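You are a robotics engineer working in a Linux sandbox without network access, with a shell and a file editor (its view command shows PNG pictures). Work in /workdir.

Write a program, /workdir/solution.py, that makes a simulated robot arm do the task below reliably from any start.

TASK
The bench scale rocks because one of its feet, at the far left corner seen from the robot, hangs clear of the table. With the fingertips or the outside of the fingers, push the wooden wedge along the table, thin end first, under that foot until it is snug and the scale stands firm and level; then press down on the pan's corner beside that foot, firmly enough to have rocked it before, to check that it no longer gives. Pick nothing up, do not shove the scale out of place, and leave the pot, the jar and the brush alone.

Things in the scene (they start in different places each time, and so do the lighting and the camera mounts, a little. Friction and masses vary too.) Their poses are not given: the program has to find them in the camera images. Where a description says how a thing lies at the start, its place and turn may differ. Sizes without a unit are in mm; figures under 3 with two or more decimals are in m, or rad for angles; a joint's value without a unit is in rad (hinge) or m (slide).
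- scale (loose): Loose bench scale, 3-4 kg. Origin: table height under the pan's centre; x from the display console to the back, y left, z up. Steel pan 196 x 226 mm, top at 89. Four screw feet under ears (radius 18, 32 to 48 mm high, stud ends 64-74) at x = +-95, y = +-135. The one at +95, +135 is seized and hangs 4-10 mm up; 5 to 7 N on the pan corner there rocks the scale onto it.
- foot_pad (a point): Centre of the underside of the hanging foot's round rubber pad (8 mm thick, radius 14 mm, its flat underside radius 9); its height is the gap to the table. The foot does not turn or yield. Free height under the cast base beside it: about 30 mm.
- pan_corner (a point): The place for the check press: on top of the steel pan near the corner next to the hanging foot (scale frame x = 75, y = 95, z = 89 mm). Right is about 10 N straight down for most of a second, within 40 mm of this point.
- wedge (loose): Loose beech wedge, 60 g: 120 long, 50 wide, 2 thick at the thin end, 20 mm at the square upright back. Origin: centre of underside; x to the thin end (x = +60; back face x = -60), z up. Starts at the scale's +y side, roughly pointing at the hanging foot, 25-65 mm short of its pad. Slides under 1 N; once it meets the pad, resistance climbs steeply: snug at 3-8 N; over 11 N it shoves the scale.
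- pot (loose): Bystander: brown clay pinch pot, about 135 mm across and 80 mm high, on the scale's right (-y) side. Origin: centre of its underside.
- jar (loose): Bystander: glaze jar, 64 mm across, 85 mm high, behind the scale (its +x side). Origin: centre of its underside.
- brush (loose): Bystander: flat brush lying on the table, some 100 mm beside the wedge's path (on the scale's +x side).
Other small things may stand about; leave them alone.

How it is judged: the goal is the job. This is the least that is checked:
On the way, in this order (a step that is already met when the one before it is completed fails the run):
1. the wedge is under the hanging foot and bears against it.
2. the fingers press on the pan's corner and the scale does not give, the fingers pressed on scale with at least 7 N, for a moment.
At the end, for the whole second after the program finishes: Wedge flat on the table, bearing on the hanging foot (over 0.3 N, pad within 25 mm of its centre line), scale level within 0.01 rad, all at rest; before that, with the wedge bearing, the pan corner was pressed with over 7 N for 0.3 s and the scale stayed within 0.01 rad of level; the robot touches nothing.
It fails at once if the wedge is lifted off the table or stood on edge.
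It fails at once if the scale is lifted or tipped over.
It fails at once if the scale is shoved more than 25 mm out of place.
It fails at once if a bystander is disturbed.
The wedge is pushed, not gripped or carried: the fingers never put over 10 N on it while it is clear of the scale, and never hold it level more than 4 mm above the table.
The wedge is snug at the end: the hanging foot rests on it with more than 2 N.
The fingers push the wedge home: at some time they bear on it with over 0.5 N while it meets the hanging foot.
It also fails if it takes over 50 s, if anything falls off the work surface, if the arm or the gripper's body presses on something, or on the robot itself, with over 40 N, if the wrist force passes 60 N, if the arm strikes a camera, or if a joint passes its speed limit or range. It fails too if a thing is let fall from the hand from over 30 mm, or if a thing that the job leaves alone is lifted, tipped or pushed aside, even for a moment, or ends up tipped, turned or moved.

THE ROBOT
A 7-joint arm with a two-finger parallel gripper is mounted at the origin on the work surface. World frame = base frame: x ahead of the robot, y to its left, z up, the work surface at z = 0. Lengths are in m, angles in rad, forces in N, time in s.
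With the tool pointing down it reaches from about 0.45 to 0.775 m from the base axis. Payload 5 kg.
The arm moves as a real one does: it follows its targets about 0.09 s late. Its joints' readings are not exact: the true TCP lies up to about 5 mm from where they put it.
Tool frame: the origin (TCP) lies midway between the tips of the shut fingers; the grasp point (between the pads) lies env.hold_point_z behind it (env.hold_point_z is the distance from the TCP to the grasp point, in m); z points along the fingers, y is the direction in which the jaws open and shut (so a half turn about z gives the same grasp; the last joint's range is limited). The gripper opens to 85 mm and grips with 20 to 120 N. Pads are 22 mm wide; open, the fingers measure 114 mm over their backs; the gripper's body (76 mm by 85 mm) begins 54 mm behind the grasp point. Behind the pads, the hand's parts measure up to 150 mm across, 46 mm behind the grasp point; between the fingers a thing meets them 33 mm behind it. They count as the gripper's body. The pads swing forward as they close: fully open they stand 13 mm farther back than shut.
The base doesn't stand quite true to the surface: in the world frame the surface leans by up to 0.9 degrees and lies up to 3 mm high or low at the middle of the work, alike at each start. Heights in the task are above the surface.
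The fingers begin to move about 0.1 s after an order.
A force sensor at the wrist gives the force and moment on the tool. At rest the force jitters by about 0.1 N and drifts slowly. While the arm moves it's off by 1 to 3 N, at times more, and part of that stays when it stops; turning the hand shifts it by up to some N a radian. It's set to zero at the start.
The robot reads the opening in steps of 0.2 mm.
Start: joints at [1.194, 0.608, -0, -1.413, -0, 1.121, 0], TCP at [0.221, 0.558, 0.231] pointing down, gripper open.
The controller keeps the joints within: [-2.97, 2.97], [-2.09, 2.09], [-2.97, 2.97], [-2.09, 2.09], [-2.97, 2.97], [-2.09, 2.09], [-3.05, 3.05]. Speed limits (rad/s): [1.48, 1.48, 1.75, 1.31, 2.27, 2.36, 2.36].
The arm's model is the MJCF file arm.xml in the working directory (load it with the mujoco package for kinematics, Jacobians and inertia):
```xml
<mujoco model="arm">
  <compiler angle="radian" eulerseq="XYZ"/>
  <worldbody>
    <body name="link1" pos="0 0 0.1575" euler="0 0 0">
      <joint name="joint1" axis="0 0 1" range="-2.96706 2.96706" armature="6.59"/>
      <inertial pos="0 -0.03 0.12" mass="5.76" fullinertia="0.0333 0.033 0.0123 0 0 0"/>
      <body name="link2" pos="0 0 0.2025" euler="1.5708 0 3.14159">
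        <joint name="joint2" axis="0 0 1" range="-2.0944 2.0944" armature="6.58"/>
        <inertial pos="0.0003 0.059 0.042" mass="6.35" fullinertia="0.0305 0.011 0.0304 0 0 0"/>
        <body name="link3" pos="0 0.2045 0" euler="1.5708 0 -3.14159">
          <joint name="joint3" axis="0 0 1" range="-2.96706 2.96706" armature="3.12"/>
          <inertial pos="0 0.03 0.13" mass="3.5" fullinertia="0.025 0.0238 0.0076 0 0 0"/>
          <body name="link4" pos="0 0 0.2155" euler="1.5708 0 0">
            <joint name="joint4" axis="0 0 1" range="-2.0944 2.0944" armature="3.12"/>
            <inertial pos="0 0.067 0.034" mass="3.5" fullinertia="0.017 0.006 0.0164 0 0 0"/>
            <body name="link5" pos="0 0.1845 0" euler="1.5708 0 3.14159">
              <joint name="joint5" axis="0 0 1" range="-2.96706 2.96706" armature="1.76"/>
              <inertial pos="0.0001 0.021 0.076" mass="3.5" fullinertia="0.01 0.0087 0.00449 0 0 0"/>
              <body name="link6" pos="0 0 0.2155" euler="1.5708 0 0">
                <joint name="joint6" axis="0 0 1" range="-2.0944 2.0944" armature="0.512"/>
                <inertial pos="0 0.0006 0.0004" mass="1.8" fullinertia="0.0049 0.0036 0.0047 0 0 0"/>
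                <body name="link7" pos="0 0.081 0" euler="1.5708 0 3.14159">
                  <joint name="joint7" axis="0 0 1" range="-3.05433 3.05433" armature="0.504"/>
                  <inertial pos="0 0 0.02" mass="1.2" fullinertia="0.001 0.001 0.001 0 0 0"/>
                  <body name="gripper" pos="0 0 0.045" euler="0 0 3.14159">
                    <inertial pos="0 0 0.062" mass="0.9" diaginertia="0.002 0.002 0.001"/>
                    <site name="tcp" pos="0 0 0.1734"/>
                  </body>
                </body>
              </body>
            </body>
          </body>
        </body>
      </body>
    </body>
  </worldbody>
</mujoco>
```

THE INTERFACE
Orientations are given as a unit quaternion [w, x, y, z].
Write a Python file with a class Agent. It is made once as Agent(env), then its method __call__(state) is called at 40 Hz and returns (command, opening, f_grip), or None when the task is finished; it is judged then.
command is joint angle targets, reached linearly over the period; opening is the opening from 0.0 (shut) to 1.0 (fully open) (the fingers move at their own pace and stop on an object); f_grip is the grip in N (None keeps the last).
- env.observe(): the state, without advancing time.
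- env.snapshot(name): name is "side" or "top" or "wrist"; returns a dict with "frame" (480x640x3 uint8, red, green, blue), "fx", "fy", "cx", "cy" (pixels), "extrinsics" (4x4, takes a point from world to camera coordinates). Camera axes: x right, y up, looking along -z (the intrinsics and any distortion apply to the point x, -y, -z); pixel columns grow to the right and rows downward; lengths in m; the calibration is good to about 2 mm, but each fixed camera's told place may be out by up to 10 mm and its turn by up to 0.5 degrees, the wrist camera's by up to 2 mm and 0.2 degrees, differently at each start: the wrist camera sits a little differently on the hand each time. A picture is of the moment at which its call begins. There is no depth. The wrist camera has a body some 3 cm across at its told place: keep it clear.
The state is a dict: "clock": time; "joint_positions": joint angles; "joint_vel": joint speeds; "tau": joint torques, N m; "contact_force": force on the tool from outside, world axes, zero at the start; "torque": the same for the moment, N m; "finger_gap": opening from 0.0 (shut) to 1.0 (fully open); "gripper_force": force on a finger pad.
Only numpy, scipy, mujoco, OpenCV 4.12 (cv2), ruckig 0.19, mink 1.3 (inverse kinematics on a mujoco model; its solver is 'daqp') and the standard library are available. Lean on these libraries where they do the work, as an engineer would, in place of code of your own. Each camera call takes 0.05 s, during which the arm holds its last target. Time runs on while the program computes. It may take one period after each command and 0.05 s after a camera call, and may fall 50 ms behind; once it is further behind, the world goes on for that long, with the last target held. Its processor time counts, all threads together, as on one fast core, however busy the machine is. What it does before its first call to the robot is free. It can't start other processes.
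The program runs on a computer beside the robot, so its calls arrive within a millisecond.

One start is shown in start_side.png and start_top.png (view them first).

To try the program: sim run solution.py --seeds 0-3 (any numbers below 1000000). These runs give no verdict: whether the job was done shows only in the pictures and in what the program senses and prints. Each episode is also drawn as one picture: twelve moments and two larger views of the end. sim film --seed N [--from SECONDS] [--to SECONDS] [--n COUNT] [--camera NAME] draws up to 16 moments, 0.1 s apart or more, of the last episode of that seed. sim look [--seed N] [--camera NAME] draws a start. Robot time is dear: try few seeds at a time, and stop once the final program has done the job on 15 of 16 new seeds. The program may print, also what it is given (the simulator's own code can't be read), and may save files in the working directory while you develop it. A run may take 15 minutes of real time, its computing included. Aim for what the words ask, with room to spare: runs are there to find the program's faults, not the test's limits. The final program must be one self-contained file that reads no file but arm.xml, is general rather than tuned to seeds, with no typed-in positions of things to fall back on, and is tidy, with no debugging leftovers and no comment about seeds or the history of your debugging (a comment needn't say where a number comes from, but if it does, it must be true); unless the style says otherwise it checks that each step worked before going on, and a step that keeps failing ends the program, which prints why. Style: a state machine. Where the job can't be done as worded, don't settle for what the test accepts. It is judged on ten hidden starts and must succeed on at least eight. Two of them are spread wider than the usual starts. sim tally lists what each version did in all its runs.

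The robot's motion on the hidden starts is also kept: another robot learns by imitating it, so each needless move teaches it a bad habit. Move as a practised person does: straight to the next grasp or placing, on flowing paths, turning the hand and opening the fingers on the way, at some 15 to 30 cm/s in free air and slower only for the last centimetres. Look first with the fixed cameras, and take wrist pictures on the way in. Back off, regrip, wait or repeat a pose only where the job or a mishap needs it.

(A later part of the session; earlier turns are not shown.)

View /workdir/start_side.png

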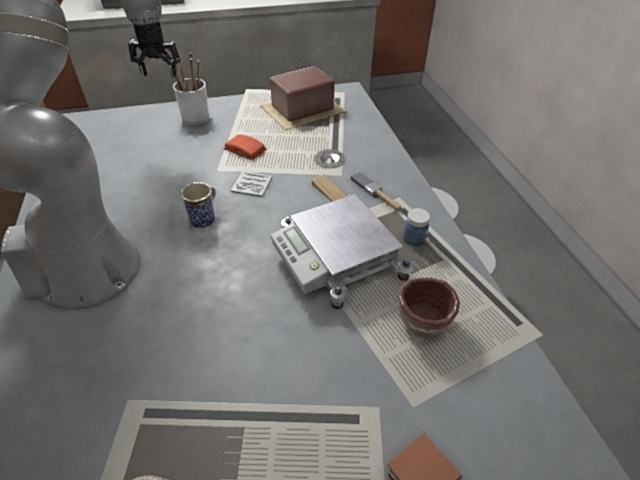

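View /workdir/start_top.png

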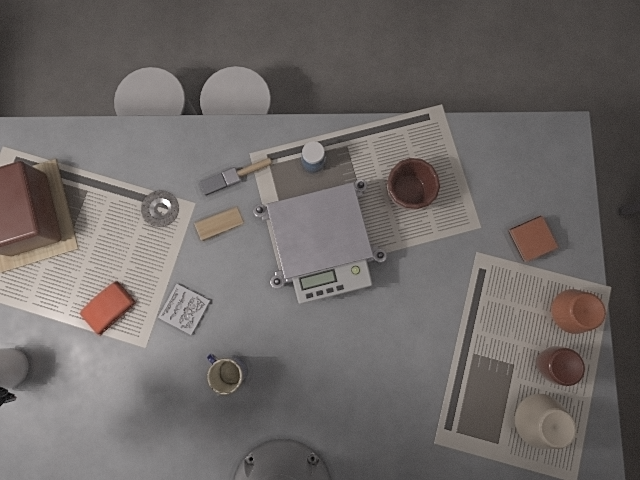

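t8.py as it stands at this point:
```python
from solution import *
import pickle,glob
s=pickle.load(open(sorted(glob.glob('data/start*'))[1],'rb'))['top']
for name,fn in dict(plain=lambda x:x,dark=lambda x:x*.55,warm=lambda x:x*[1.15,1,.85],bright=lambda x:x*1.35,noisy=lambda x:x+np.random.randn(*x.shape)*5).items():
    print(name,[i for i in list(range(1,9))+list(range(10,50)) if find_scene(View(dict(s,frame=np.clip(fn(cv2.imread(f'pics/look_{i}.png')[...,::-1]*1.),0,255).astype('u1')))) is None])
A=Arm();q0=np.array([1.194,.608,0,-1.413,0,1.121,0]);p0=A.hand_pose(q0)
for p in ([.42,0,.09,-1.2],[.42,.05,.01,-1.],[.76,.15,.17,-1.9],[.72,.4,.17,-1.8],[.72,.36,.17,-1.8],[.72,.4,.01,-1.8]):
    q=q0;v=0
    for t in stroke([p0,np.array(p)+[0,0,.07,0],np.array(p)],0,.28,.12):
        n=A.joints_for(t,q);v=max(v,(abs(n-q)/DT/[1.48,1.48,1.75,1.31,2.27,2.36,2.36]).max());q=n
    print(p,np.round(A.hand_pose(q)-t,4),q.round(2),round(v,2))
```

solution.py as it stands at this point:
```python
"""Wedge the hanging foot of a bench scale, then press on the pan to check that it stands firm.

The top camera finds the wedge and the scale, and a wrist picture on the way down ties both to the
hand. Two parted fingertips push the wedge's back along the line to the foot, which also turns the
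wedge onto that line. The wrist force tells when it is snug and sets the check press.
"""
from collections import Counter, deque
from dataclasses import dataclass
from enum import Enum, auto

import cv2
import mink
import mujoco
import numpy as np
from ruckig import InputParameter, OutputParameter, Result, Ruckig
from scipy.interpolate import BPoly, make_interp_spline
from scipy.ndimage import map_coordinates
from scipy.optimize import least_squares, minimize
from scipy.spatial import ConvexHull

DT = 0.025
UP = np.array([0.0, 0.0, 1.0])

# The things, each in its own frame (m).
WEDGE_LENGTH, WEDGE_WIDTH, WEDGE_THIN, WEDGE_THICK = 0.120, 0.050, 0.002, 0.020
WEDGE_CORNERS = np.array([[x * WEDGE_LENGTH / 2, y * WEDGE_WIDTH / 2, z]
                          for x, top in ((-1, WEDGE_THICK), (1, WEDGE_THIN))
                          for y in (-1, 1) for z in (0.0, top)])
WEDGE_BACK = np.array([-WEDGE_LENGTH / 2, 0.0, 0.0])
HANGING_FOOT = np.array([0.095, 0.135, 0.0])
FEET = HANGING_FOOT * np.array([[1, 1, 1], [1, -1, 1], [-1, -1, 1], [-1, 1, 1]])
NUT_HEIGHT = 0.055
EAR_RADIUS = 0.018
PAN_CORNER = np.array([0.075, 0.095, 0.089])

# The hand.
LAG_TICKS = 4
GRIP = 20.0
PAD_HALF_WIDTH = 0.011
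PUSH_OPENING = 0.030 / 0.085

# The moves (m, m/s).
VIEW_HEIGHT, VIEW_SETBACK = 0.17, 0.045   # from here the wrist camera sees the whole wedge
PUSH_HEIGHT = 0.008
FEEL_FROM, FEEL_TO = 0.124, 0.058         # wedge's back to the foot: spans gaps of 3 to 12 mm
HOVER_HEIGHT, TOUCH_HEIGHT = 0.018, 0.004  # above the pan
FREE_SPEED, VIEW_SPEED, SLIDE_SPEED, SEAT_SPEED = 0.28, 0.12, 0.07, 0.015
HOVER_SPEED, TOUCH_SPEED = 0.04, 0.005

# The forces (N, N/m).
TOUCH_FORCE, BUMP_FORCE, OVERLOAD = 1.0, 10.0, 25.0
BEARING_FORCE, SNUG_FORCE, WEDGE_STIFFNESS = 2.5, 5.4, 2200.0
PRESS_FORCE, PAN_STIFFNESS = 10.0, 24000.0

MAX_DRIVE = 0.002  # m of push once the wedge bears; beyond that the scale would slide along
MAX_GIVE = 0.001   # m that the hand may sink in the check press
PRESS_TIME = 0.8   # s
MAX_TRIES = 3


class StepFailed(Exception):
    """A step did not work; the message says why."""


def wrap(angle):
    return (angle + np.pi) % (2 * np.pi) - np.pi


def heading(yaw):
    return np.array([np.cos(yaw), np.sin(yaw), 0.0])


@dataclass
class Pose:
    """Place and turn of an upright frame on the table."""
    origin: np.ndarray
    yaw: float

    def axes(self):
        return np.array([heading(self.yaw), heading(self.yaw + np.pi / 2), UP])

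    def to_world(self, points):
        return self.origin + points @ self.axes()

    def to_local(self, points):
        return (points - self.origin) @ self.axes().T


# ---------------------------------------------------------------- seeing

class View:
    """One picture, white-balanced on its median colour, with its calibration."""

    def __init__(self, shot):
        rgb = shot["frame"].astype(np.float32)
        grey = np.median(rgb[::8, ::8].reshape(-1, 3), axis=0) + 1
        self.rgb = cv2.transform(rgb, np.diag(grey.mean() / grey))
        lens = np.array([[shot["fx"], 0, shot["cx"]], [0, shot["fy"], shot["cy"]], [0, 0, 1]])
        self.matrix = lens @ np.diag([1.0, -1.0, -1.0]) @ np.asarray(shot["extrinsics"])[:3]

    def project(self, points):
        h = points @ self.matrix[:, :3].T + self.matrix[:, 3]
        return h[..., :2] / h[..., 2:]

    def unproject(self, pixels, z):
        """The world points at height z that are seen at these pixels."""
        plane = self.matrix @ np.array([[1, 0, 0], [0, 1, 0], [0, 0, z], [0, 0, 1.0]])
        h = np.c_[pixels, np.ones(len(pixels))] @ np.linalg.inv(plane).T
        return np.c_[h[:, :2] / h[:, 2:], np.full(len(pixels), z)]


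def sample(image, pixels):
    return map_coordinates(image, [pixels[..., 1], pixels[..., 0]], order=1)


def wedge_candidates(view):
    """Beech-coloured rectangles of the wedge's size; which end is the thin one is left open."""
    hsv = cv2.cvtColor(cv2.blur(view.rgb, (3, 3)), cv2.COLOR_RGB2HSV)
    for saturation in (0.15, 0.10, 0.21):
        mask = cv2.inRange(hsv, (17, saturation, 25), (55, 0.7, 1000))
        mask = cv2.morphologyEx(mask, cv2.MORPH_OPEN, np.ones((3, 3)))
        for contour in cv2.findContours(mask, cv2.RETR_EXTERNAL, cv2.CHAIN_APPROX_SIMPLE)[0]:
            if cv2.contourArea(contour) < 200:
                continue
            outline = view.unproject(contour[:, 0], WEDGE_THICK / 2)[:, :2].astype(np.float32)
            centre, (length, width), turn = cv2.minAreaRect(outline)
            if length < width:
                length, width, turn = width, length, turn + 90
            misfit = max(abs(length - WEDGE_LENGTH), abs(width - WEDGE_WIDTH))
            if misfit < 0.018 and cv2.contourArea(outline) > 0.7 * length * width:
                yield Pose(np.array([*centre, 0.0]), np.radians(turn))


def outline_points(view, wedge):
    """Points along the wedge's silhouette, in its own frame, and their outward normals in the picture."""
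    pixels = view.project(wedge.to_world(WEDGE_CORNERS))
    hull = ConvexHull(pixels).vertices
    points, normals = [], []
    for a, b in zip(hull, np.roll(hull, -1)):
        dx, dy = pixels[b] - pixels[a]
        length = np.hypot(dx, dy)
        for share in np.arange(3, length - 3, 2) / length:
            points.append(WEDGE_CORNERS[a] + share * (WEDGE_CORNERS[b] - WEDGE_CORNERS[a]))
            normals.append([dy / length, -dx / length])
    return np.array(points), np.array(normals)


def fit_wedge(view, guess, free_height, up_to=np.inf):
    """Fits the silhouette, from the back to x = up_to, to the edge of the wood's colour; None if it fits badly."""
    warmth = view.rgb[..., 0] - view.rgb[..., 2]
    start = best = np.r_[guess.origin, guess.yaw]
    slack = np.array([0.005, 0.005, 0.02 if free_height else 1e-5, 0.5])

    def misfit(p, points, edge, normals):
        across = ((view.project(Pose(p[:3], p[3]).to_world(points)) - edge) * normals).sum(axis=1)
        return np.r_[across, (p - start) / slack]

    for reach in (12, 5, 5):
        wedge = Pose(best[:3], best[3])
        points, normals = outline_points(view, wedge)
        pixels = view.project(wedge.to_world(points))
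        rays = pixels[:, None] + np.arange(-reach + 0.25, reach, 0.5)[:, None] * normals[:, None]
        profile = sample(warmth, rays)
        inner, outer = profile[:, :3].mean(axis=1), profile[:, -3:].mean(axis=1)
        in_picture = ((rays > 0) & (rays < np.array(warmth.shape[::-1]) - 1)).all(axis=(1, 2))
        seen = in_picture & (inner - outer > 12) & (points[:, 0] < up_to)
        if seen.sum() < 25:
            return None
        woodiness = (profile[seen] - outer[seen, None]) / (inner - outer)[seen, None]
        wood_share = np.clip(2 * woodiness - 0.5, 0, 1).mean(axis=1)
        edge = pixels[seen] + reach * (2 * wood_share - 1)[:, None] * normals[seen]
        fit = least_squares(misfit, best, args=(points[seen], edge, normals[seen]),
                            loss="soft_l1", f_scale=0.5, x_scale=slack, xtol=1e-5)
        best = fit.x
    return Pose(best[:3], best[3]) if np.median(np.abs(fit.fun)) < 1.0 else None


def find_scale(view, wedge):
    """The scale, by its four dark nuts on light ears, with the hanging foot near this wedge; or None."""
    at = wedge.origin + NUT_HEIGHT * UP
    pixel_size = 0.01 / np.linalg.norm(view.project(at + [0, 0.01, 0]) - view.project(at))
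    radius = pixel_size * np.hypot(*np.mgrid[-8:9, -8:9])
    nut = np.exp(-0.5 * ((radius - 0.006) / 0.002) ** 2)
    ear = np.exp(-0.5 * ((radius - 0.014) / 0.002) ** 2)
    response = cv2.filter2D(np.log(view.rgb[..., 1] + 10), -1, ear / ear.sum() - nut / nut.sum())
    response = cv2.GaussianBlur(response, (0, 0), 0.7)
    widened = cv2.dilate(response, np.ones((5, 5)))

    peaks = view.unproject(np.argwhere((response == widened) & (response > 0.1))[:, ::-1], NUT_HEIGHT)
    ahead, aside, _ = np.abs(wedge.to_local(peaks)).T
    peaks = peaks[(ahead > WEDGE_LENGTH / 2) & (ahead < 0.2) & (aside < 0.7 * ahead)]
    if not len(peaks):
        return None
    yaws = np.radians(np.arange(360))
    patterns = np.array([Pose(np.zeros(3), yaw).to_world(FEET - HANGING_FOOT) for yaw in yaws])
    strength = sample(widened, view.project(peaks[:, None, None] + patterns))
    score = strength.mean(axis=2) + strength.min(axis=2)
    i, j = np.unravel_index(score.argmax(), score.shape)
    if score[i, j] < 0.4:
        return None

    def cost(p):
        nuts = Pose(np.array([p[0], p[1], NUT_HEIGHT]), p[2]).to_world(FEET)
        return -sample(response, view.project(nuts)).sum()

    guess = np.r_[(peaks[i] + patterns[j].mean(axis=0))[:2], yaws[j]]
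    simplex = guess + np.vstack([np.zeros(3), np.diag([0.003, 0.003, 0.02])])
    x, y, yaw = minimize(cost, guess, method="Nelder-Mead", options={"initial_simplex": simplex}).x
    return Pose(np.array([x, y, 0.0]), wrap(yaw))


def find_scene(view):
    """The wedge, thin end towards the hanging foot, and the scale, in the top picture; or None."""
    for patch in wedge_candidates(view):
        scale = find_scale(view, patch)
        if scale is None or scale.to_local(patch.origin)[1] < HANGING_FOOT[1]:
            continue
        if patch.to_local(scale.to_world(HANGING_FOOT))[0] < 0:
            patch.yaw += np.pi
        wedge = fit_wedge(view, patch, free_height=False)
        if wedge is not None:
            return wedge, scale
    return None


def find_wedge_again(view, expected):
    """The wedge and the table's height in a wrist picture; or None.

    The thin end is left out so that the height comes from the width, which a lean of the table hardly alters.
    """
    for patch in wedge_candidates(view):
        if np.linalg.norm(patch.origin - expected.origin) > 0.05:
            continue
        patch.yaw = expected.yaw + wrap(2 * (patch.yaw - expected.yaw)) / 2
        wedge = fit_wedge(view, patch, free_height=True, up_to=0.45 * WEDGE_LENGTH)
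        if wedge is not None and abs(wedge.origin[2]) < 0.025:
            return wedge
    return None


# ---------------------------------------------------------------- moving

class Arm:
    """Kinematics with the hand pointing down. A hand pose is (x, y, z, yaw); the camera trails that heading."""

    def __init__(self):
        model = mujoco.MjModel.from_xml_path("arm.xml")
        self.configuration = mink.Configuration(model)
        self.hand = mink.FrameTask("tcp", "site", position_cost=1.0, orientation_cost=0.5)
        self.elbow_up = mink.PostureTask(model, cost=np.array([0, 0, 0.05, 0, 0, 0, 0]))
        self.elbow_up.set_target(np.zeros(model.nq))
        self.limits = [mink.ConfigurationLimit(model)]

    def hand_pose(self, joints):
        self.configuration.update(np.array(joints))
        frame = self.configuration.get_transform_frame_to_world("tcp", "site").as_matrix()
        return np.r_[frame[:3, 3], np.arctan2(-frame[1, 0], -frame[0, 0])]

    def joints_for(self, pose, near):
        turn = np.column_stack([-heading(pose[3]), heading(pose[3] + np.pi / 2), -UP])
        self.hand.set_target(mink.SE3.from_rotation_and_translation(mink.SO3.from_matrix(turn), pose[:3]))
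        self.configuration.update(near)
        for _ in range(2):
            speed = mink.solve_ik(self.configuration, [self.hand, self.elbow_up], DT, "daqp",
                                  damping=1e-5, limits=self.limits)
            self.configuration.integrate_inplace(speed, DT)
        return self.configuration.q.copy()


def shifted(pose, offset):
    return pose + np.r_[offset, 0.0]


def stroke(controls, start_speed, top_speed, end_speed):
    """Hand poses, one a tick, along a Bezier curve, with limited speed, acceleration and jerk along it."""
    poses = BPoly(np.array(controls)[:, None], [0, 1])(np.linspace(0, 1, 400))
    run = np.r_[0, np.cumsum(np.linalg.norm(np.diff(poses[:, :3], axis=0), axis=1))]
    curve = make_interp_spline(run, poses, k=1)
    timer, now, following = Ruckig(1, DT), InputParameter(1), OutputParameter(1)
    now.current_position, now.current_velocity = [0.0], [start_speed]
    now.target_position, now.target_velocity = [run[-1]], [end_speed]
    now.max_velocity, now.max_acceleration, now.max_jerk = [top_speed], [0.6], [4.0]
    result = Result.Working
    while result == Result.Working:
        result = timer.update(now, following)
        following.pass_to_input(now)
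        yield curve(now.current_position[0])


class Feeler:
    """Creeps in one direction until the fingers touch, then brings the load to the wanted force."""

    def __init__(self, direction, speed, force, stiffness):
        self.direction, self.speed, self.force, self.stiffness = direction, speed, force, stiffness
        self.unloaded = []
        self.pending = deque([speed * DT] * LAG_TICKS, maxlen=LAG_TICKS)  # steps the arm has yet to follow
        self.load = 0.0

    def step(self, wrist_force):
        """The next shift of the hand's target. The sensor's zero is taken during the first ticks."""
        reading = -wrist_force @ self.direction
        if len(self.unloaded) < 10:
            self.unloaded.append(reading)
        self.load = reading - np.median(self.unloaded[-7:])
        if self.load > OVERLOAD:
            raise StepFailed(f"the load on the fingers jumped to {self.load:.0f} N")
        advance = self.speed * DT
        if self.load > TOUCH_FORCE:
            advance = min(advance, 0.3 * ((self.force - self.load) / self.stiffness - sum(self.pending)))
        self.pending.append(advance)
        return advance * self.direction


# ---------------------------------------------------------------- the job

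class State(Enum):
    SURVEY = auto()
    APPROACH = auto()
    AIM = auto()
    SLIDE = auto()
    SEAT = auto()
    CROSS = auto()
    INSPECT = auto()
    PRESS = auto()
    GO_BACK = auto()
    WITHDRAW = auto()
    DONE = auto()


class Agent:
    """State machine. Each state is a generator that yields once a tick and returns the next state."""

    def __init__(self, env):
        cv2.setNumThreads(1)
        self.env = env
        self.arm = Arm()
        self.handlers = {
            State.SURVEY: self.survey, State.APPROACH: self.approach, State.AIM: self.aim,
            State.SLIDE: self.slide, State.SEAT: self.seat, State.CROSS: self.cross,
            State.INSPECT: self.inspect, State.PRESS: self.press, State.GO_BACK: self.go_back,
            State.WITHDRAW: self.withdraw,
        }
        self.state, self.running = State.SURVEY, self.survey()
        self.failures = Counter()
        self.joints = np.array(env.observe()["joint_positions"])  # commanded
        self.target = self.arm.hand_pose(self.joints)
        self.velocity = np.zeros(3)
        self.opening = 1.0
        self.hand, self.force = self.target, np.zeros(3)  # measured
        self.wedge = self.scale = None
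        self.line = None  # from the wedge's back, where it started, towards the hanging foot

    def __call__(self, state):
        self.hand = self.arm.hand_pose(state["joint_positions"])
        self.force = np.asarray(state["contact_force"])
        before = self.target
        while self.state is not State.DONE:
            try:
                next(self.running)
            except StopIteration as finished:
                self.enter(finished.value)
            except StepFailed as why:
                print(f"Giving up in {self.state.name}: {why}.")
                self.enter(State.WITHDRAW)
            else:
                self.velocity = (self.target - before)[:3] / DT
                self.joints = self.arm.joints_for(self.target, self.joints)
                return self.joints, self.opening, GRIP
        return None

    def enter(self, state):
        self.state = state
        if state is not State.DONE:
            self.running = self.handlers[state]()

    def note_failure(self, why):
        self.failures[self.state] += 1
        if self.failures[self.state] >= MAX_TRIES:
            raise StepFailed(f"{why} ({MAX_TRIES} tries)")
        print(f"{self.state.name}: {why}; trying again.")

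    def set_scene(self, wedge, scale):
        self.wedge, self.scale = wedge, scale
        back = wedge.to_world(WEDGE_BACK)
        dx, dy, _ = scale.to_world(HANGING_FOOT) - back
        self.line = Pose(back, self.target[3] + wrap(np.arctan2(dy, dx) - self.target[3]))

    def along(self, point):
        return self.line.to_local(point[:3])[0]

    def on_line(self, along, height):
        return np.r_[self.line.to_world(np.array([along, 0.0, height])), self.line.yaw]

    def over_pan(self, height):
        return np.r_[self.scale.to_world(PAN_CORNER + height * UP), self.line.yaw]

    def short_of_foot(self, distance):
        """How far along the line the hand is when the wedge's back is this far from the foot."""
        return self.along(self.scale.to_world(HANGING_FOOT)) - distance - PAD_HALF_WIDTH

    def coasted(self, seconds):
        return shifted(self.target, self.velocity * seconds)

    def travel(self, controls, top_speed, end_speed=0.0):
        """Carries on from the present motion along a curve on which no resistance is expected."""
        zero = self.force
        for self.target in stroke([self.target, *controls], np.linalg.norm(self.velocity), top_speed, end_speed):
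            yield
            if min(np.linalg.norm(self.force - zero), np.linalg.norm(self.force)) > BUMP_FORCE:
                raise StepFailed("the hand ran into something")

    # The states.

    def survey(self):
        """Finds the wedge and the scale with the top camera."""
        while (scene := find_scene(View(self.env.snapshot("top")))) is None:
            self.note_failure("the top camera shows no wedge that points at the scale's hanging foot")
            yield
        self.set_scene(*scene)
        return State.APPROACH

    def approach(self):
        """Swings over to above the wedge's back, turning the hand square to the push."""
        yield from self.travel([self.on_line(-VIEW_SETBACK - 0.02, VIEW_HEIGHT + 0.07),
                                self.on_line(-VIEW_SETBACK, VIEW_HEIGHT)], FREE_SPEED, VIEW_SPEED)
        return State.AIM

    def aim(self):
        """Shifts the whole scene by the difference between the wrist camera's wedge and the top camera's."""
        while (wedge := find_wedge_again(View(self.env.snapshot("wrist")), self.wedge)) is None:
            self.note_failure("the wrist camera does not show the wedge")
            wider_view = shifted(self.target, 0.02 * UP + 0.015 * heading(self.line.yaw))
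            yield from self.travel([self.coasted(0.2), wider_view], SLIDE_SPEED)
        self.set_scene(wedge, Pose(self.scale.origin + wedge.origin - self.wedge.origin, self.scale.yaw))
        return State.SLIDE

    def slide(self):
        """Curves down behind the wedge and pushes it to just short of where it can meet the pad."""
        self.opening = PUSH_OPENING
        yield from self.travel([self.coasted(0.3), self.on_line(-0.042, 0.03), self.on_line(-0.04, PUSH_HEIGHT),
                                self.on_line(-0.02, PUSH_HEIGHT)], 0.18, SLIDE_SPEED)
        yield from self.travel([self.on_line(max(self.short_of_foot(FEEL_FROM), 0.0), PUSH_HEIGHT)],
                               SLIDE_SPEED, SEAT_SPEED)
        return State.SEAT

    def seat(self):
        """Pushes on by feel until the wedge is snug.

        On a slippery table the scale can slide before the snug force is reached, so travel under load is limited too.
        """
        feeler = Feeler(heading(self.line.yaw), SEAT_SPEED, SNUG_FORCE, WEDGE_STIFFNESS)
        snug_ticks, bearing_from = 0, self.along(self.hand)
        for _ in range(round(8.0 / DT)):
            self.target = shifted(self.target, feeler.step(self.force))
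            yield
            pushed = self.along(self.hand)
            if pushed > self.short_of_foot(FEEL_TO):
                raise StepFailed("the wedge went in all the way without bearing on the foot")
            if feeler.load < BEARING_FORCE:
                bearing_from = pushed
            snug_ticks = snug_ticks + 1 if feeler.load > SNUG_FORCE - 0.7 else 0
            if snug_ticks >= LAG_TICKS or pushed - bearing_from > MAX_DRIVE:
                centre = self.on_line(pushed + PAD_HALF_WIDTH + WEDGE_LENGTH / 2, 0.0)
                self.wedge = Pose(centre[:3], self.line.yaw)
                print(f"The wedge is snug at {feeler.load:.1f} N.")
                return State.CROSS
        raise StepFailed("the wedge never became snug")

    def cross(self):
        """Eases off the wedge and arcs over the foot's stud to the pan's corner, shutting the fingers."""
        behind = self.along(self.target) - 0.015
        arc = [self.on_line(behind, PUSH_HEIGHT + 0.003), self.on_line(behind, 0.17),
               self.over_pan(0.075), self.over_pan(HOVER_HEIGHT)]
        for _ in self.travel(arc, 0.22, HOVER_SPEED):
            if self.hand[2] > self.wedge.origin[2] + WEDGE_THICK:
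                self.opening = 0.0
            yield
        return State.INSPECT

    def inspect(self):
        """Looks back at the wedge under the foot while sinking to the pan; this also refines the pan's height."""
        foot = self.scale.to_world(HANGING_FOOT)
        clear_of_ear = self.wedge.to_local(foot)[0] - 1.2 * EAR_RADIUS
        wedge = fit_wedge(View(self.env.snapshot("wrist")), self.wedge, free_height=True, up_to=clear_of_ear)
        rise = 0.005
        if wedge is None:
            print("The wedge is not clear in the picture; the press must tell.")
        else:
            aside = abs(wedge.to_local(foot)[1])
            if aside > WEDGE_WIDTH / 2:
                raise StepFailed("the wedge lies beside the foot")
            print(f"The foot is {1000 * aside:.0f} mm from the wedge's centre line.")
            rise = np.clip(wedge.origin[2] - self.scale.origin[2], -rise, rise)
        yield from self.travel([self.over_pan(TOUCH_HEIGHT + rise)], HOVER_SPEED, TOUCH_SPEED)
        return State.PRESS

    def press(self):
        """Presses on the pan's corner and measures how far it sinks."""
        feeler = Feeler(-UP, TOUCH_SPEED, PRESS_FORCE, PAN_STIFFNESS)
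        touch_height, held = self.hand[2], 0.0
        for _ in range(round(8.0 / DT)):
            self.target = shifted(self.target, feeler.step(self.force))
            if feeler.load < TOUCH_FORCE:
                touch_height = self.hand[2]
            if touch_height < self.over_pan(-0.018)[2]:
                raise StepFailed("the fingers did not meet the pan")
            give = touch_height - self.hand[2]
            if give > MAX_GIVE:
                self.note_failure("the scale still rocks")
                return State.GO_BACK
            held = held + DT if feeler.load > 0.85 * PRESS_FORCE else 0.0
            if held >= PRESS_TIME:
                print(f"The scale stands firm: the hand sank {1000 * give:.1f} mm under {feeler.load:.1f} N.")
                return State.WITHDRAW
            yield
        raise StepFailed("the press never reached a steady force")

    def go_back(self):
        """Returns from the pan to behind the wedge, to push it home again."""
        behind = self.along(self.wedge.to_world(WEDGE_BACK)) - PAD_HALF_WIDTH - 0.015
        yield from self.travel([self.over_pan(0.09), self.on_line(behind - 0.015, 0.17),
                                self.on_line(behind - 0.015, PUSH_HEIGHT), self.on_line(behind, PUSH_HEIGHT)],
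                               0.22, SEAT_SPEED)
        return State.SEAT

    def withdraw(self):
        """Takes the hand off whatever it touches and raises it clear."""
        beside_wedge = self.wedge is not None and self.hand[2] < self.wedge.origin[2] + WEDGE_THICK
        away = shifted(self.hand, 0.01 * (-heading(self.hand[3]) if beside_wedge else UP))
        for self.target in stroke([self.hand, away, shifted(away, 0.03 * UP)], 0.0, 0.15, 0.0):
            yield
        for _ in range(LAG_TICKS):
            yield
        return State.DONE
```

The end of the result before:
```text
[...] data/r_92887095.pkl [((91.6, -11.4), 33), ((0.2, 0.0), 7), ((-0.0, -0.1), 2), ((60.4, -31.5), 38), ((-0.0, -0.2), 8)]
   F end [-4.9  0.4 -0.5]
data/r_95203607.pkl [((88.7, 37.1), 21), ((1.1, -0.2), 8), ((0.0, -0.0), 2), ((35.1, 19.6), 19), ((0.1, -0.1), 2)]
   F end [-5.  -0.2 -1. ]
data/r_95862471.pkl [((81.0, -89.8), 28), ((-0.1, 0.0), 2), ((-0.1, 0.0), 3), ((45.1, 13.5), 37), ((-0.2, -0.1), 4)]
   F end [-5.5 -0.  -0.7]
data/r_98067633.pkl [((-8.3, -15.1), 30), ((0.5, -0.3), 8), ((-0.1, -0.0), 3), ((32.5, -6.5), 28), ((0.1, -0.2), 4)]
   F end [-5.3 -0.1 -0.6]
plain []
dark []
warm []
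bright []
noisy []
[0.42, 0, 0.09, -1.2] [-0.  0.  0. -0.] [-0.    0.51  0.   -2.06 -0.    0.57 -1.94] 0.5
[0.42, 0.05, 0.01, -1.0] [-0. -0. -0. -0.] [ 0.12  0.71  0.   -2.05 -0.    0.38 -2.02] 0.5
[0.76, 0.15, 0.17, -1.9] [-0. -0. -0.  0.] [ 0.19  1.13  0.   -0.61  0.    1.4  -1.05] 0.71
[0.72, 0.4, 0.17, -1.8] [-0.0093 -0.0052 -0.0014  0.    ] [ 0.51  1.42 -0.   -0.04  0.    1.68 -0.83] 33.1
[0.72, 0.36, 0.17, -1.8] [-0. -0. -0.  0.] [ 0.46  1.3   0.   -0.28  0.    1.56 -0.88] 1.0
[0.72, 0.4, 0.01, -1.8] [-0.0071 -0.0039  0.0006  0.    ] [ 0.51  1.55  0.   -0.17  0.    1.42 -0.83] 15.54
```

```bash
cd /workdir; python - <<'E'
s=open('solution.py').read()
def rep(a,b):
    global s
    assert s.count(a)==1,a
    s=s.replace(a,b)
rep("# The hand.\n","# The arm and the hand.\nJOINT_STEP = 0.85 * DT * np.array([1.48, 1.48, 1.75, 1.31, 2.27, 2.36, 2.36])\nUPRIGHT_REACH, WRIST_TO_TCP = 0.77, 0.30\n")
rep('''        turn = np.column_stack([-heading(pose[3]), heading(pose[3] + np.pi / 2), -UP])
        self.hand.set_target(mink.SE3.from_rotation_and_translation(mink.SO3.from_matrix(turn), pose[:3]))
''','''        """The next joint targets. At the edge of the reach the fingers lean outwards to keep the elbow bent."""
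        upright = mink.SO3.from_matrix(np.column_stack([-heading(pose[3]), heading(pose[3] + np.pi / 2), -UP]))
        radius = np.hypot(pose[0], pose[1])
        beyond = 0.008 * np.logaddexp(0.0, (radius - UPRIGHT_REACH) / 0.008)
        lean = mink.SO3.exp(np.cross(pose[:3], UP) / radius * beyond / WRIST_TO_TCP)
        self.hand.set_target(mink.SE3.from_rotation_and_translation(lean @ upright, pose[:3]))
''')
rep("        return self.configuration.q.copy()\n","        step = self.configuration.q - near\n        return near + step / max(1.0, np.abs(step / JOINT_STEP).max())\n")
open('solution.py','w').write(s)
E
python t8.py | tail -6
for s in $(seq 200 319); do echo $s $(sim look --seed $s --camera top); done > looks.txt
cat > t9.py <<'E'
from solution import *
import pickle,glob
s=pickle.load(open(sorted(glob.glob('data/start*'))[0],'rb'))['top'];R=[]
for l in open('looks.txt'):
    l=l.split()
    if not l[-1].endswith('png'): print(l);break
    r=find_scene(View(dict(s,frame=cv2.imread(l[-1])[...,::-1])))
    if r is None: print('FAIL',l);continue
    w,c=r;f=w.to_local(c.to_world(HANGING_FOOT));R.append((int(l[0]),np.linalg.norm(w.to_world(np.array([-.105,0,0]))),np.linalg.norm(c.to_world(PAN_CORNER)[:2]),f[0],abs(f[1])/(f[0]+.06)))
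R=np.array(R);np.set_printoptions(precision=3,suppress=True);print(len(R))
for k,g in((1,-1),(2,1),(3,1),(4,-1)): print(R[np.argsort(g*R[:,k])[:3]])
E
python t9.py
```

```text
[0.42, 0, 0.09, -1.2] [-0.  0.  0. -0.] [-0.    0.51  0.   -2.06 -0.    0.57 -1.94] 0.5
[0.42, 0.05, 0.01, -1.0] [-0. -0. -0. -0.] [ 0.12  0.71  0.   -2.05 -0.    0.38 -2.02] 0.5
[0.76, 0.15, 0.17, -1.9] [-0.     -0.     -0.      0.0002] [ 0.19  1.1   0.   -0.67  0.    1.34 -1.05] 0.69
[0.72, 0.4, 0.17, -1.8] [-0.    -0.    -0.     0.008] [ 0.51  1.12  0.   -0.65  0.    1.19 -0.83] 0.75
[0.72, 0.36, 0.17, -1.8] [-0.     -0.     -0.      0.0034] [ 0.46  1.12  0.   -0.65  0.    1.26 -0.88] 0.72
[0.72, 0.4, 0.01, -1.8] [-0.    -0.     0.     0.008] [ 0.51  1.31  0.   -0.68  0.    0.97 -0.83] 0.63
FAIL ['232', 'picture:', '/workdir/pics/look_82.png']
119
[[242.      0.754   0.664   0.11    0.085]
 [250.      0.752   0.661   0.141   0.061]
 [296.      0.751   0.67    0.113   0.023]]
[[269.      0.522   0.481   0.133   0.063]
 [287.      0.522   0.485   0.139   0.085]
 [280.      0.497   0.492   0.115   0.003]]
[[244.      0.476   0.519   0.096   0.129]
 [206.      0.56    0.55    0.097   0.155]
 [291.      0.69    0.633   0.098   0.085]]
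[[208.      0.696   0.695   0.129   0.211]
 [227.      0.68    0.674   0.108   0.205]
 [203.      0.646   0.601   0.099   0.192]]
```

```bash
cd /workdir; cat > t10.py <<'E'
from solution import *
import pickle,glob
s=pickle.load(open(sorted(glob.glob('data/start*'))[0],'rb'))['top']
im=cv2.imread('pics/look_82.png');v=View(dict(s,frame=im[...,::-1]))
for p in wedge_candidates(v): print(p,find_scale(v,p),fit_wedge(v,p,False))
cv2.imwrite('m.png',cv2.resize(im[140:380,120:460],None,fx=3,fy=3,interpolation=cv2.INTER_CUBIC))
E
python t10.py
```

View /workdir/m.png

```text
Pose(origin=array([0.71059006, 0.16086499, 0.        ]), yaw=np.float64(1.5586391295767394)) Pose(origin=array([0.94224927, 0.03799452, 0.        ]), yaw=np.float64(2.2157294308942923)) Pose(origin=array([7.11847076e-01, 1.62187034e-01, 7.64583844e-09]), yaw=np.float64(1.5290250145924773))
Pose(origin=array([0.71058881, 0.16097844, 0.        ]), yaw=np.float64(1.5582100943251276)) Pose(origin=array([0.94224927, 0.03799452, 0.        ]), yaw=np.float64(2.2157294308942923)) Pose(origin=array([7.11847179e-01, 1.62191660e-01, 7.57940033e-09]), yaw=np.float64(1.5290178410615274))
Pose(origin=array([0.71054107, 0.16063116, 0.        ]), yaw=np.float64(1.55827520861378)) Pose(origin=array([0.94224927, 0.03799452, 0.        ]), yaw=np.float64(2.2157294308942923)) Pose(origin=array([7.11846329e-01, 1.62178042e-01, 7.80394326e-09]), yaw=np.float64(1.529028660578297))
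```

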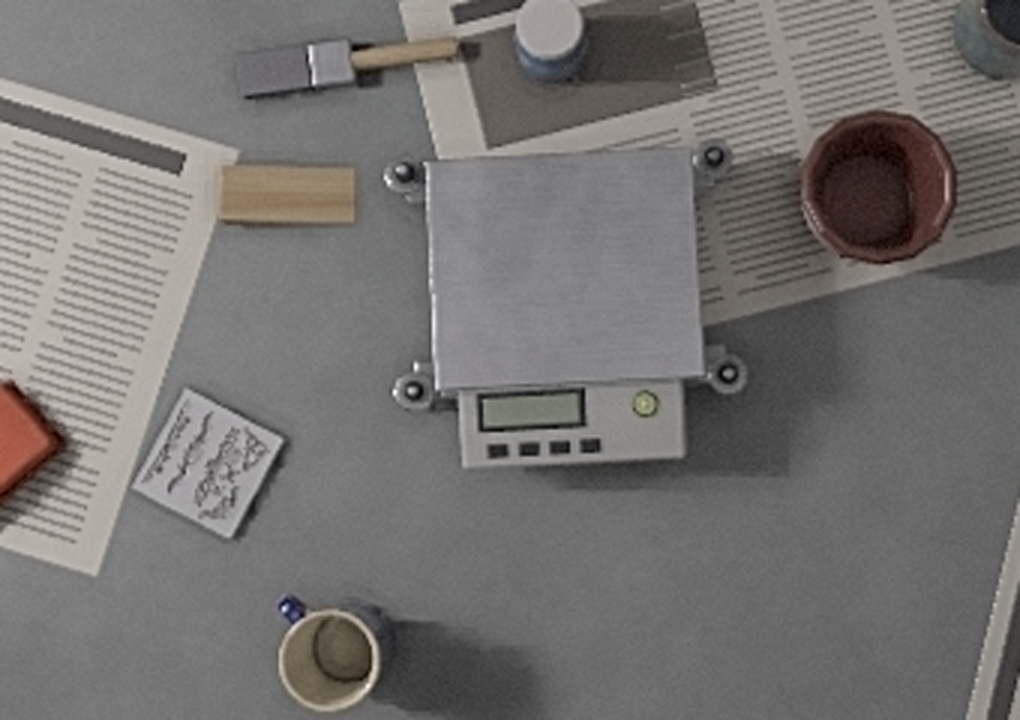

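```bash
cd /workdir; sed -i 's/    yaws = np.radians(np.arange(360))/    yaws = np.radians(np.arange(-55, 56))  # the hanging foot is the far left one/' solution.py
cat > t11.py <<'E'
import pickle,glob
src=open('solution.py').read().replace("    if score[i, j] < 0.4:","    far=(np.linalg.norm(peaks-peaks[i],axis=1)>.015)[:,None]|(abs(yaws-yaws[j])>.08);M.append((score[i,j],score[far].max()))\n    if score[i, j] < 0.4:")
M=[];exec(src)
s=pickle.load(open(sorted(glob.glob('data/start*'))[0],'rb'))['top'];Y=[]
for i in [*range(1,9),*range(10,170)]:
    r=find_scene(View(dict(s,frame=cv2.imread(f'pics/look_{i}.png')[...,::-1])))
    if r is None: print('FAIL',i)
    else: Y.append(r[1].yaw)
M=np.array(M);print(len(M),min(Y),max(Y),M[:,0].min());print(M[np.argsort(M[:,0]-M[:,1])[:5]])
E
python t11.py; python t8.py | head -5; for s in 208 232 242 244; do sim run solution.py --seeds $s; done
```

```text
FAIL 43
170 -0.08501342357202724 0.31948207573365517 0.26278985
[[0.26281026 0.23512565]
 [0.26280108 0.23510647]
 [0.26278985 0.23508321]
 [0.40638044 0.30969253]
 [0.47409803 0.32678872]]
plain []
dark []
warm []
bright []
noisy []
seed 208: ran (12.95 s)
  peaks (forces smoothed over 0.04 s; joint_speed as a share of its limit): {'wrist_N': 10.39, 'joint_speed': 0.34}
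  printed:
    The wedge is snug at 5.3 N.
    The foot is 3 mm from the wedge's centre line.
    The scale stands firm: the hand sank 0.2 mm under 10.0 N.
seed 208 drawn, picture: /workdir/pics/film_17_208.png
1 run
seed 232: ran (13.12 s)
  peaks (forces smoothed over 0.04 s; joint_speed as a share of its limit): {'wrist_N': 10.44, 'joint_speed': 0.47}
  printed:
    The wedge is snug at 5.0 N.
    The foot is 2 mm from the wedge's centre line.
    The scale stands firm: the hand sank 0.2 mm under 10.0 N.
seed 232 drawn, picture: /workdir/pics/film_18_232.png
1 run
seed 242: ran (14.3 s)
  peaks (forces smoothed over 0.04 s; joint_speed as a share of its limit): {'wrist_N': 10.39, 'joint_speed': 0.48}
  printed:
    The wedge is snug at 5.3 N.
    The foot is 2 mm from the wedge's centre line.
    The scale stands firm: the hand sank 0.3 mm under 10.0 N.
seed 242 drawn, picture: /workdir/pics/film_19_242.png
1 run
seed 244: ran (12.22 s)
  peaks (forces smoothed over 0.04 s; joint_speed as a share of its limit): {'wrist_N': 10.85, 'joint_speed': 0.43}
  printed:
    The wedge is snug at 5.1 N.
    The foot is 3 mm from the wedge's centre line.
    The scale stands firm: the hand sank 0.2 mm under 10.1 N.
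seed 244 drawn, picture: /workdir/pics/film_20_244.png
1 run
```

```bash
cd /workdir; sed -i 's/cv2.dilate(response, np.ones((5, 5)))/cv2.dilate(response, np.ones((7, 7)))/' solution.py
for k in 0 1 2 3; do sed "s/'data\/start\*'))\[0\]/'data\/start*'))[$k]/" t11.py > t11b.py; python t11b.py; done
python - <<'E'
import pickle,glob,cv2,numpy as np
src=open('solution.py').read();A={'__name__':'__main__'};B=dict(A);exec(src,A);exec(src.replace('ones((7, 7))','ones((5, 5))'),B)
s=pickle.load(open(sorted(glob.glob('data/start*'))[1],'rb'))['top'];d=[]
for i in [*range(1,9),*range(10,170)]:
    sh=dict(s,frame=cv2.imread(f'pics/look_{i}.png')[...,::-1]);r=[N['find_scene'](N['View'](sh))[1].to_world(N['HANGING_FOOT']) for N in (A,B)];d.append((round(np.linalg.norm(r[0]-r[1])*1e3,1),i))
print(sorted(d)[-5:])
E
```

```text
FAIL 43
170 -0.08501342357202724 0.31948207573365517 0.3334935
[[0.3334935  0.24174856]
 [0.33350366 0.24172933]
 [0.33351576 0.241706  ]
 [0.6331917  0.30464378]
 [0.82020795 0.4829458 ]]
168 -0.08807806690461062 0.3070540618693509 0.6360266
[[0.6360266  0.39719173]
 [0.6583941  0.32670864]
 [0.72208905 0.33670998]
 [0.8094859  0.4240299 ]
 [0.8107222  0.41736972]]
168 -0.054865626160812475 0.3444885787675429 0.6360754
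[[0.6360754  0.40296274]
 [0.7559198  0.38650036]
 [0.72980475 0.34402344]
 [0.6581515  0.2663635 ]
 [0.7229061  0.33079273]]
168 -0.0470903185453011 0.3545791050038227 0.63637286
[[0.63637286 0.41894853]
 [0.7197228  0.35812008]
 [0.73566455 0.3710714 ]
 [0.8128047  0.43592983]
 [0.8105782  0.41876864]]
[(np.float64(0.7), 40), (np.float64(0.8), 54), (np.float64(0.8), 123), (np.float64(0.8), 135), (np.float64(1.1), 84)]
```

```bash
cd /workdir; sim run solution.py --seeds 133; sim run solution.py --seeds 1000-1015 | tee final.txt | sed 's/(forces smoothed.*limit)//'; sim tally
```

```text
seed 133: ran (14.02 s)
  peaks (forces smoothed over 0.04 s; joint_speed as a share of its limit): {'wrist_N': 10.37, 'joint_speed': 0.36}
  printed:
    The wedge is snug at 4.9 N.
    The foot is 3 mm from the wedge's centre line.
    The scale stands firm: the hand sank 0.3 mm under 10.0 N.
seed 133 drawn, picture: /workdir/pics/film_21_133.png
1 run
seed 1000: ran (14.62 s)
  peaks : {'wrist_N': 10.34, 'joint_speed': 0.36}
  printed:
    The wedge is snug at 5.2 N.
    The foot is 3 mm from the wedge's centre line.
    The scale stands firm: the hand sank 0.3 mm under 10.0 N.
seed 1001: ran (11.67 s)
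  peaks : {'wrist_N': 11.69, 'joint_speed': 0.44}
  printed:
    The wedge is snug at 5.1 N.
    The foot is 3 mm from the wedge's centre line.
    The scale stands firm: the hand sank 0.2 mm under 10.0 N.
seed 1002: ran (12.77 s)
  peaks : {'wrist_N': 12.44, 'joint_speed': 0.41}
  printed:
    The wedge is snug at 5.1 N.
    The foot is 3 mm from the wedge's centre line.
    The scale stands firm: the hand sank 0.2 mm under 10.1 N.
seed 1003: ran (14.55 s)
  peaks : {'wrist_N': 10.46, 'joint_speed': 0.33}
  printed:
    The wedge is snug at 5.1 N.
    The foot is 2 mm from the wedge's centre line.
    The scale stands firm: the hand sank 0.2 mm under 9.9 N.
seed 1004: ran (14.42 s)
  peaks : {'wrist_N': 10.42, 'joint_speed': 0.43}
  printed:
    The wedge is snug at 4.9 N.
    The foot is 2 mm from the wedge's centre line.
    The scale stands firm: the hand sank 0.3 mm under 10.0 N.
seed 1005: ran (14.05 s)
  peaks : {'wrist_N': 10.55, 'joint_speed': 0.35}
  printed:
    The wedge is snug at 5.2 N.
    The foot is 2 mm from the wedge's centre line.
    The scale stands firm: the hand sank 0.3 mm under 10.0 N.
seed 1006: ran (12.05 s)
  peaks : {'wrist_N': 10.21, 'joint_speed': 0.33}
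  printed:
    The wedge is snug at 5.3 N.
    The foot is 3 mm from the wedge's centre line.
    The scale stands firm: the hand sank 0.2 mm under 10.0 N.
seed 1007: ran (13.45 s)
  peaks : {'wrist_N': 10.35, 'joint_speed': 0.32}
  printed:
    The wedge is snug at 4.9 N.
    The foot is 3 mm from the wedge's centre line.
    The scale stands firm: the hand sank 0.2 mm under 9.9 N.
seed 1008: ran (14.17 s)
  peaks : {'wrist_N': 10.61, 'joint_speed': 0.38}
  printed:
    The wedge is snug at 5.1 N.
    The foot is 3 mm from the wedge's centre line.
    The scale stands firm: the hand sank 0.2 mm under 10.0 N.
seed 1009: ran (12.4 s)
  peaks : {'wrist_N': 10.47, 'joint_speed': 0.41}
  printed:
    The wedge is snug at 5.2 N.
    The foot is 3 mm from the wedge's centre line.
    The scale stands firm: the hand sank 0.2 mm under 10.0 N.
seed 1010: ran (13.65 s)
  peaks : {'wrist_N': 10.42, 'joint_speed': 0.33}
  printed:
    The wedge is snug at 5.4 N.
    The foot is 3 mm from the wedge's centre line.
    The scale stands firm: the hand sank 0.2 mm under 10.0 N.
seed 1011: ran (12.07 s)
  peaks : {'wrist_N': 10.41, 'joint_speed': 0.34}
  printed:
    The wedge is snug at 5.2 N.
    The foot is 3 mm from the wedge's centre line.
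    The scale stands firm: the hand sank 0.2 mm under 10.0 N.
seed 1012: ran (13.17 s)
  peaks : {'wrist_N': 12.01, 'joint_speed': 0.43}
  printed:
    The wedge is snug at 5.3 N.
    The foot is 3 mm from the wedge's centre line.
    The scale stands firm: the hand sank 0.2 mm under 10.0 N.
seed 1013: ran (13.62 s)
  peaks : {'wrist_N': 10.39, 'joint_speed': 0.34}
  printed:
    The wedge is snug at 5.2 N.
    The foot is 3 mm from the wedge's centre line.
    The scale stands firm: the hand sank 0.3 mm under 10.0 N.
seed 1014: ran (13.42 s)
  peaks : {'wrist_N': 10.98, 'joint_speed': 0.48}
  printed:
    The wedge is snug at 5.2 N.
    The foot is 3 mm from the wedge's centre line.
    The scale stands firm: the hand sank 0.2 mm under 10.0 N.
seed 1015: ran (13.4 s)
  peaks : {'wrist_N': 10.25, 'joint_speed': 0.47}
  printed:
    The wedge is snug at 4.8 N.
    The foot is 3 mm from the wedge's centre line.
    The scale stands firm: the hand sank 0.3 mm under 10.0 N.
seed 1000 drawn, picture: /workdir/pics/film_37_1000.png
seed 1001 drawn, picture: /workdir/pics/film_37_1001.png
seed 1002 drawn, picture: /workdir/pics/film_37_1002.png
seed 1003 drawn, picture: /workdir/pics/film_37_1003.png
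seed 1004 drawn, picture: /workdir/pics/film_37_1004.png
seed 1005 drawn, picture: /workdir/pics/film_37_1005.png
seed 1006 drawn, picture: /workdir/pics/film_37_1006.png
seed 1007 drawn, picture: /workdir/pics/film_37_1007.png
seed 1008 drawn, picture: /workdir/pics/film_37_1008.png
seed 1009 drawn, picture: /workdir/pics/film_37_1009.png
seed 1010 drawn, picture: /workdir/pics/film_37_1010.png
seed 1011 drawn, picture: /workdir/pics/film_37_1011.png
seed 1012 drawn, picture: /workdir/pics/film_37_1012.png
seed 1013 drawn, picture: /workdir/pics/film_37_1013.png
seed 1014 drawn, picture: /workdir/pics/film_37_1014.png
seed 1015 drawn, picture: /workdir/pics/film_37_1015.png
16 run
version 1, probe0.py: 4 runs, on seeds 0-3; peak wrist force 0 N, highest fall 0 mm, largest shift of a thing to be left alone 0 mm
version 2, probe1.py: 2 runs, on seeds 2-3; peak wrist force 19 N, highest fall 0 mm, largest shift of a thing to be left alone 0 mm
version 3, dev.py: 4 runs, on seeds 4-7; peak wrist force 11 N, highest fall 0 mm, largest shift of a thing to be left alone 24 mm
version 4, devf.py: 2 runs, on seeds 4-5; peak wrist force 12 N, highest fall 0 mm, largest shift of a thing to be left alone 1 mm
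version 5, dev.py: 4 runs, on seeds 7-10; peak wrist force 11 N, highest fall 0 mm, largest shift of a thing to be left alone 0 mm
version 6, solution.py: 4 runs, on seeds 208,232,242,244; peak wrist force 11 N, highest fall 0 mm, largest shift of a thing to be left alone 0 mm
version 7, solution.py as it stands: 17 runs, on seeds 133,1000-1015; peak wrist force 12 N, highest fall 0 mm, largest shift of a thing to be left alone 0 mm
```

```bash
cd /workdir; python -c "
import cv2,numpy as np,ast,re
I=[cv2.resize(cv2.imread(f'pics/film_37_{s}.png')[675:],(640,240),interpolation=cv2.INTER_AREA) for s in range(1000,1016)]
cv2.imwrite('m.png',np.vstack([np.hstack(I[i:i+2]) for i in range(0,16,2)]))
s=open('solution.py').read();N={n.id for n in ast.walk(ast.parse(s)) if isinstance(n,ast.Name)}
print('unused',[n for n in N if len(re.findall(r'\b'+n+r'\b',s))<2])"; grep -niE 'seed|dbg|pickle|open\(' solution.py; wc -l solution.py; mkdir -p dev; mv t[0-9]*.py an.py dev*.py fault.py fit.py motion.py p1.py probe*.py vision.py looks.txt final.txt old data dev/; ls
```

View /workdir/m.png

```text
unused ['float', 'Exception', 'StopIteration', 'zip']
541 solution.py
arm.xml
dev
m.png
pics
solution.py
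start_side.png
start_top.png
```

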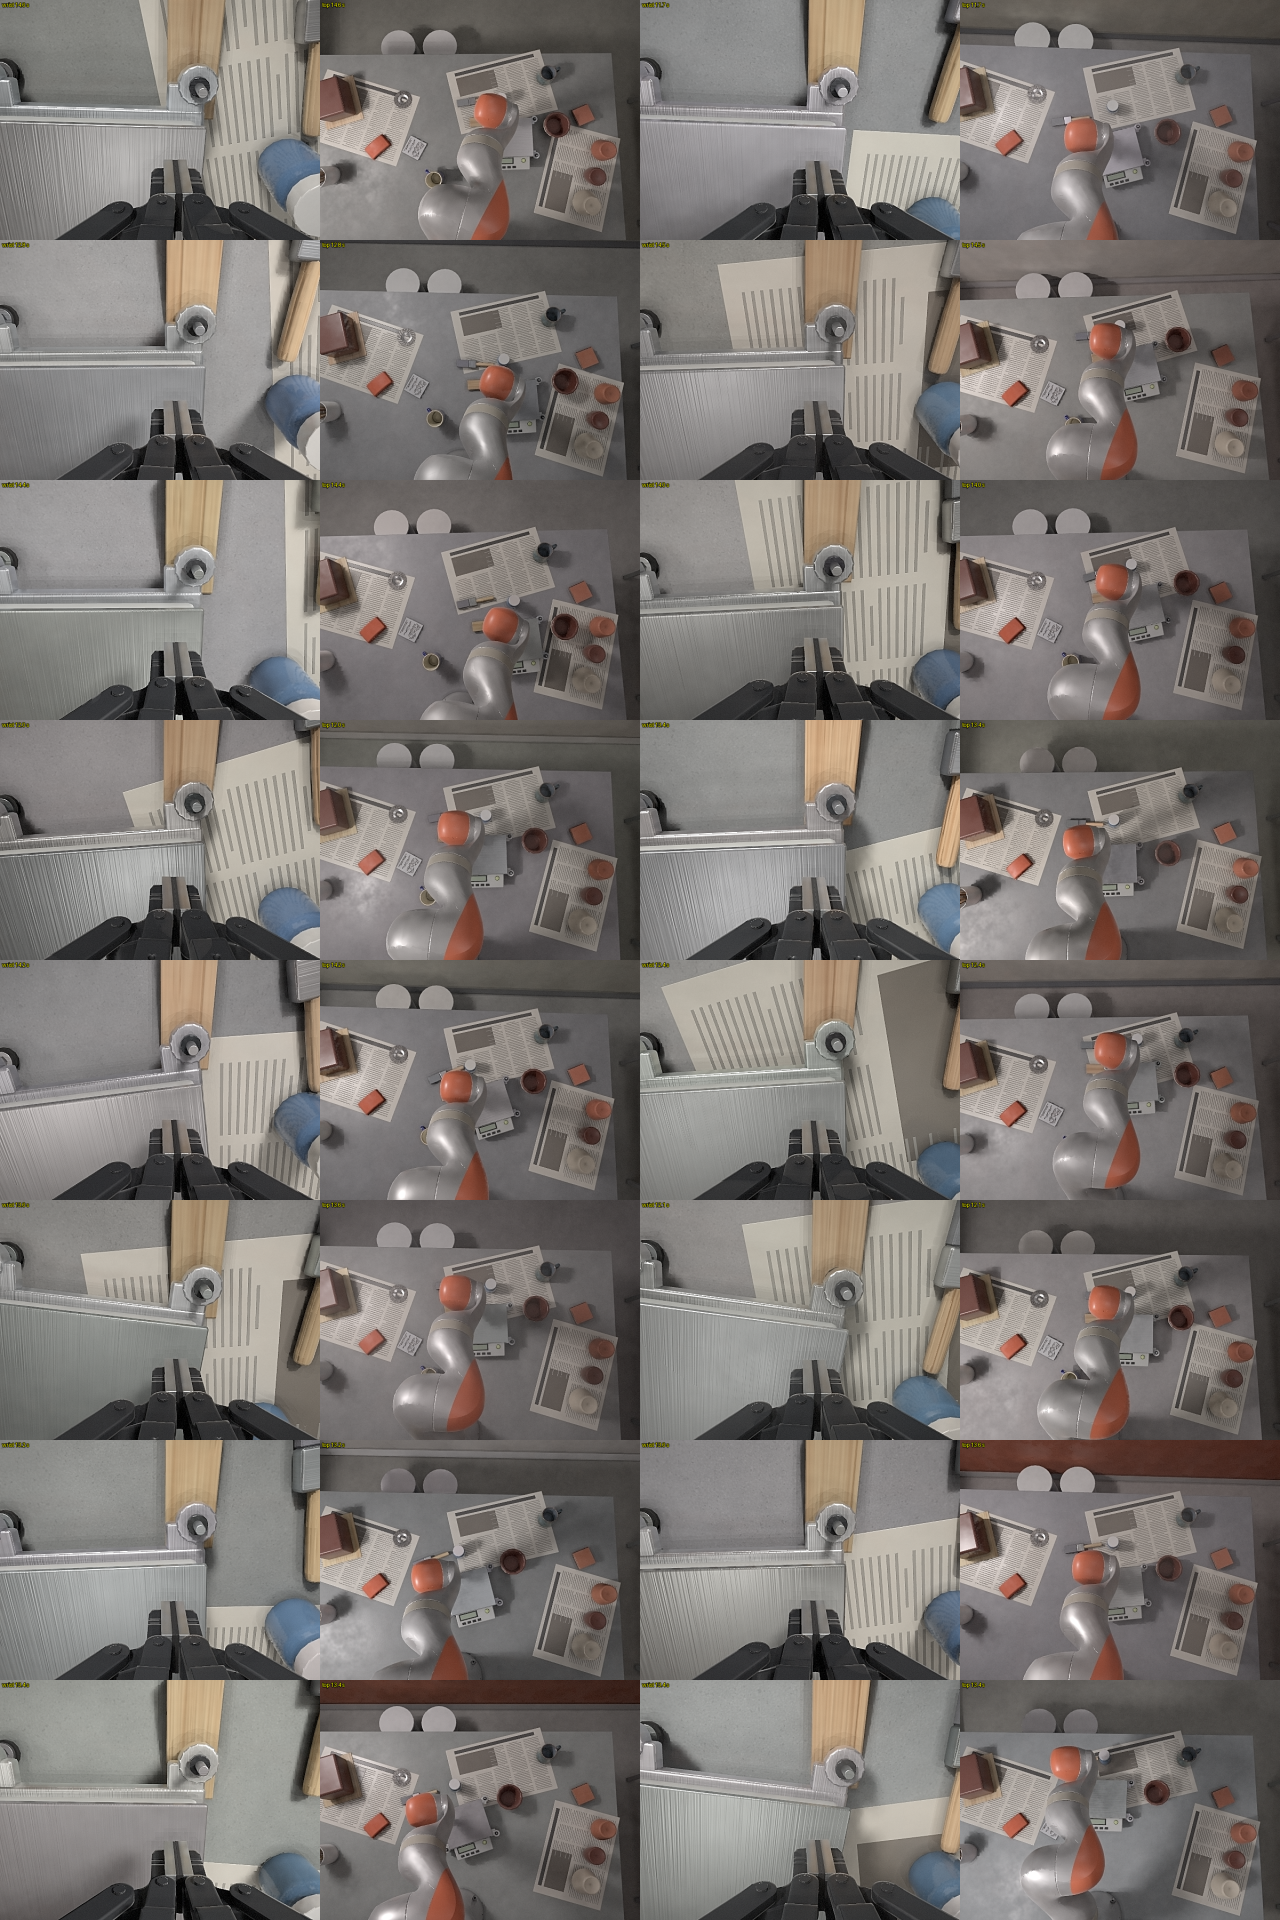

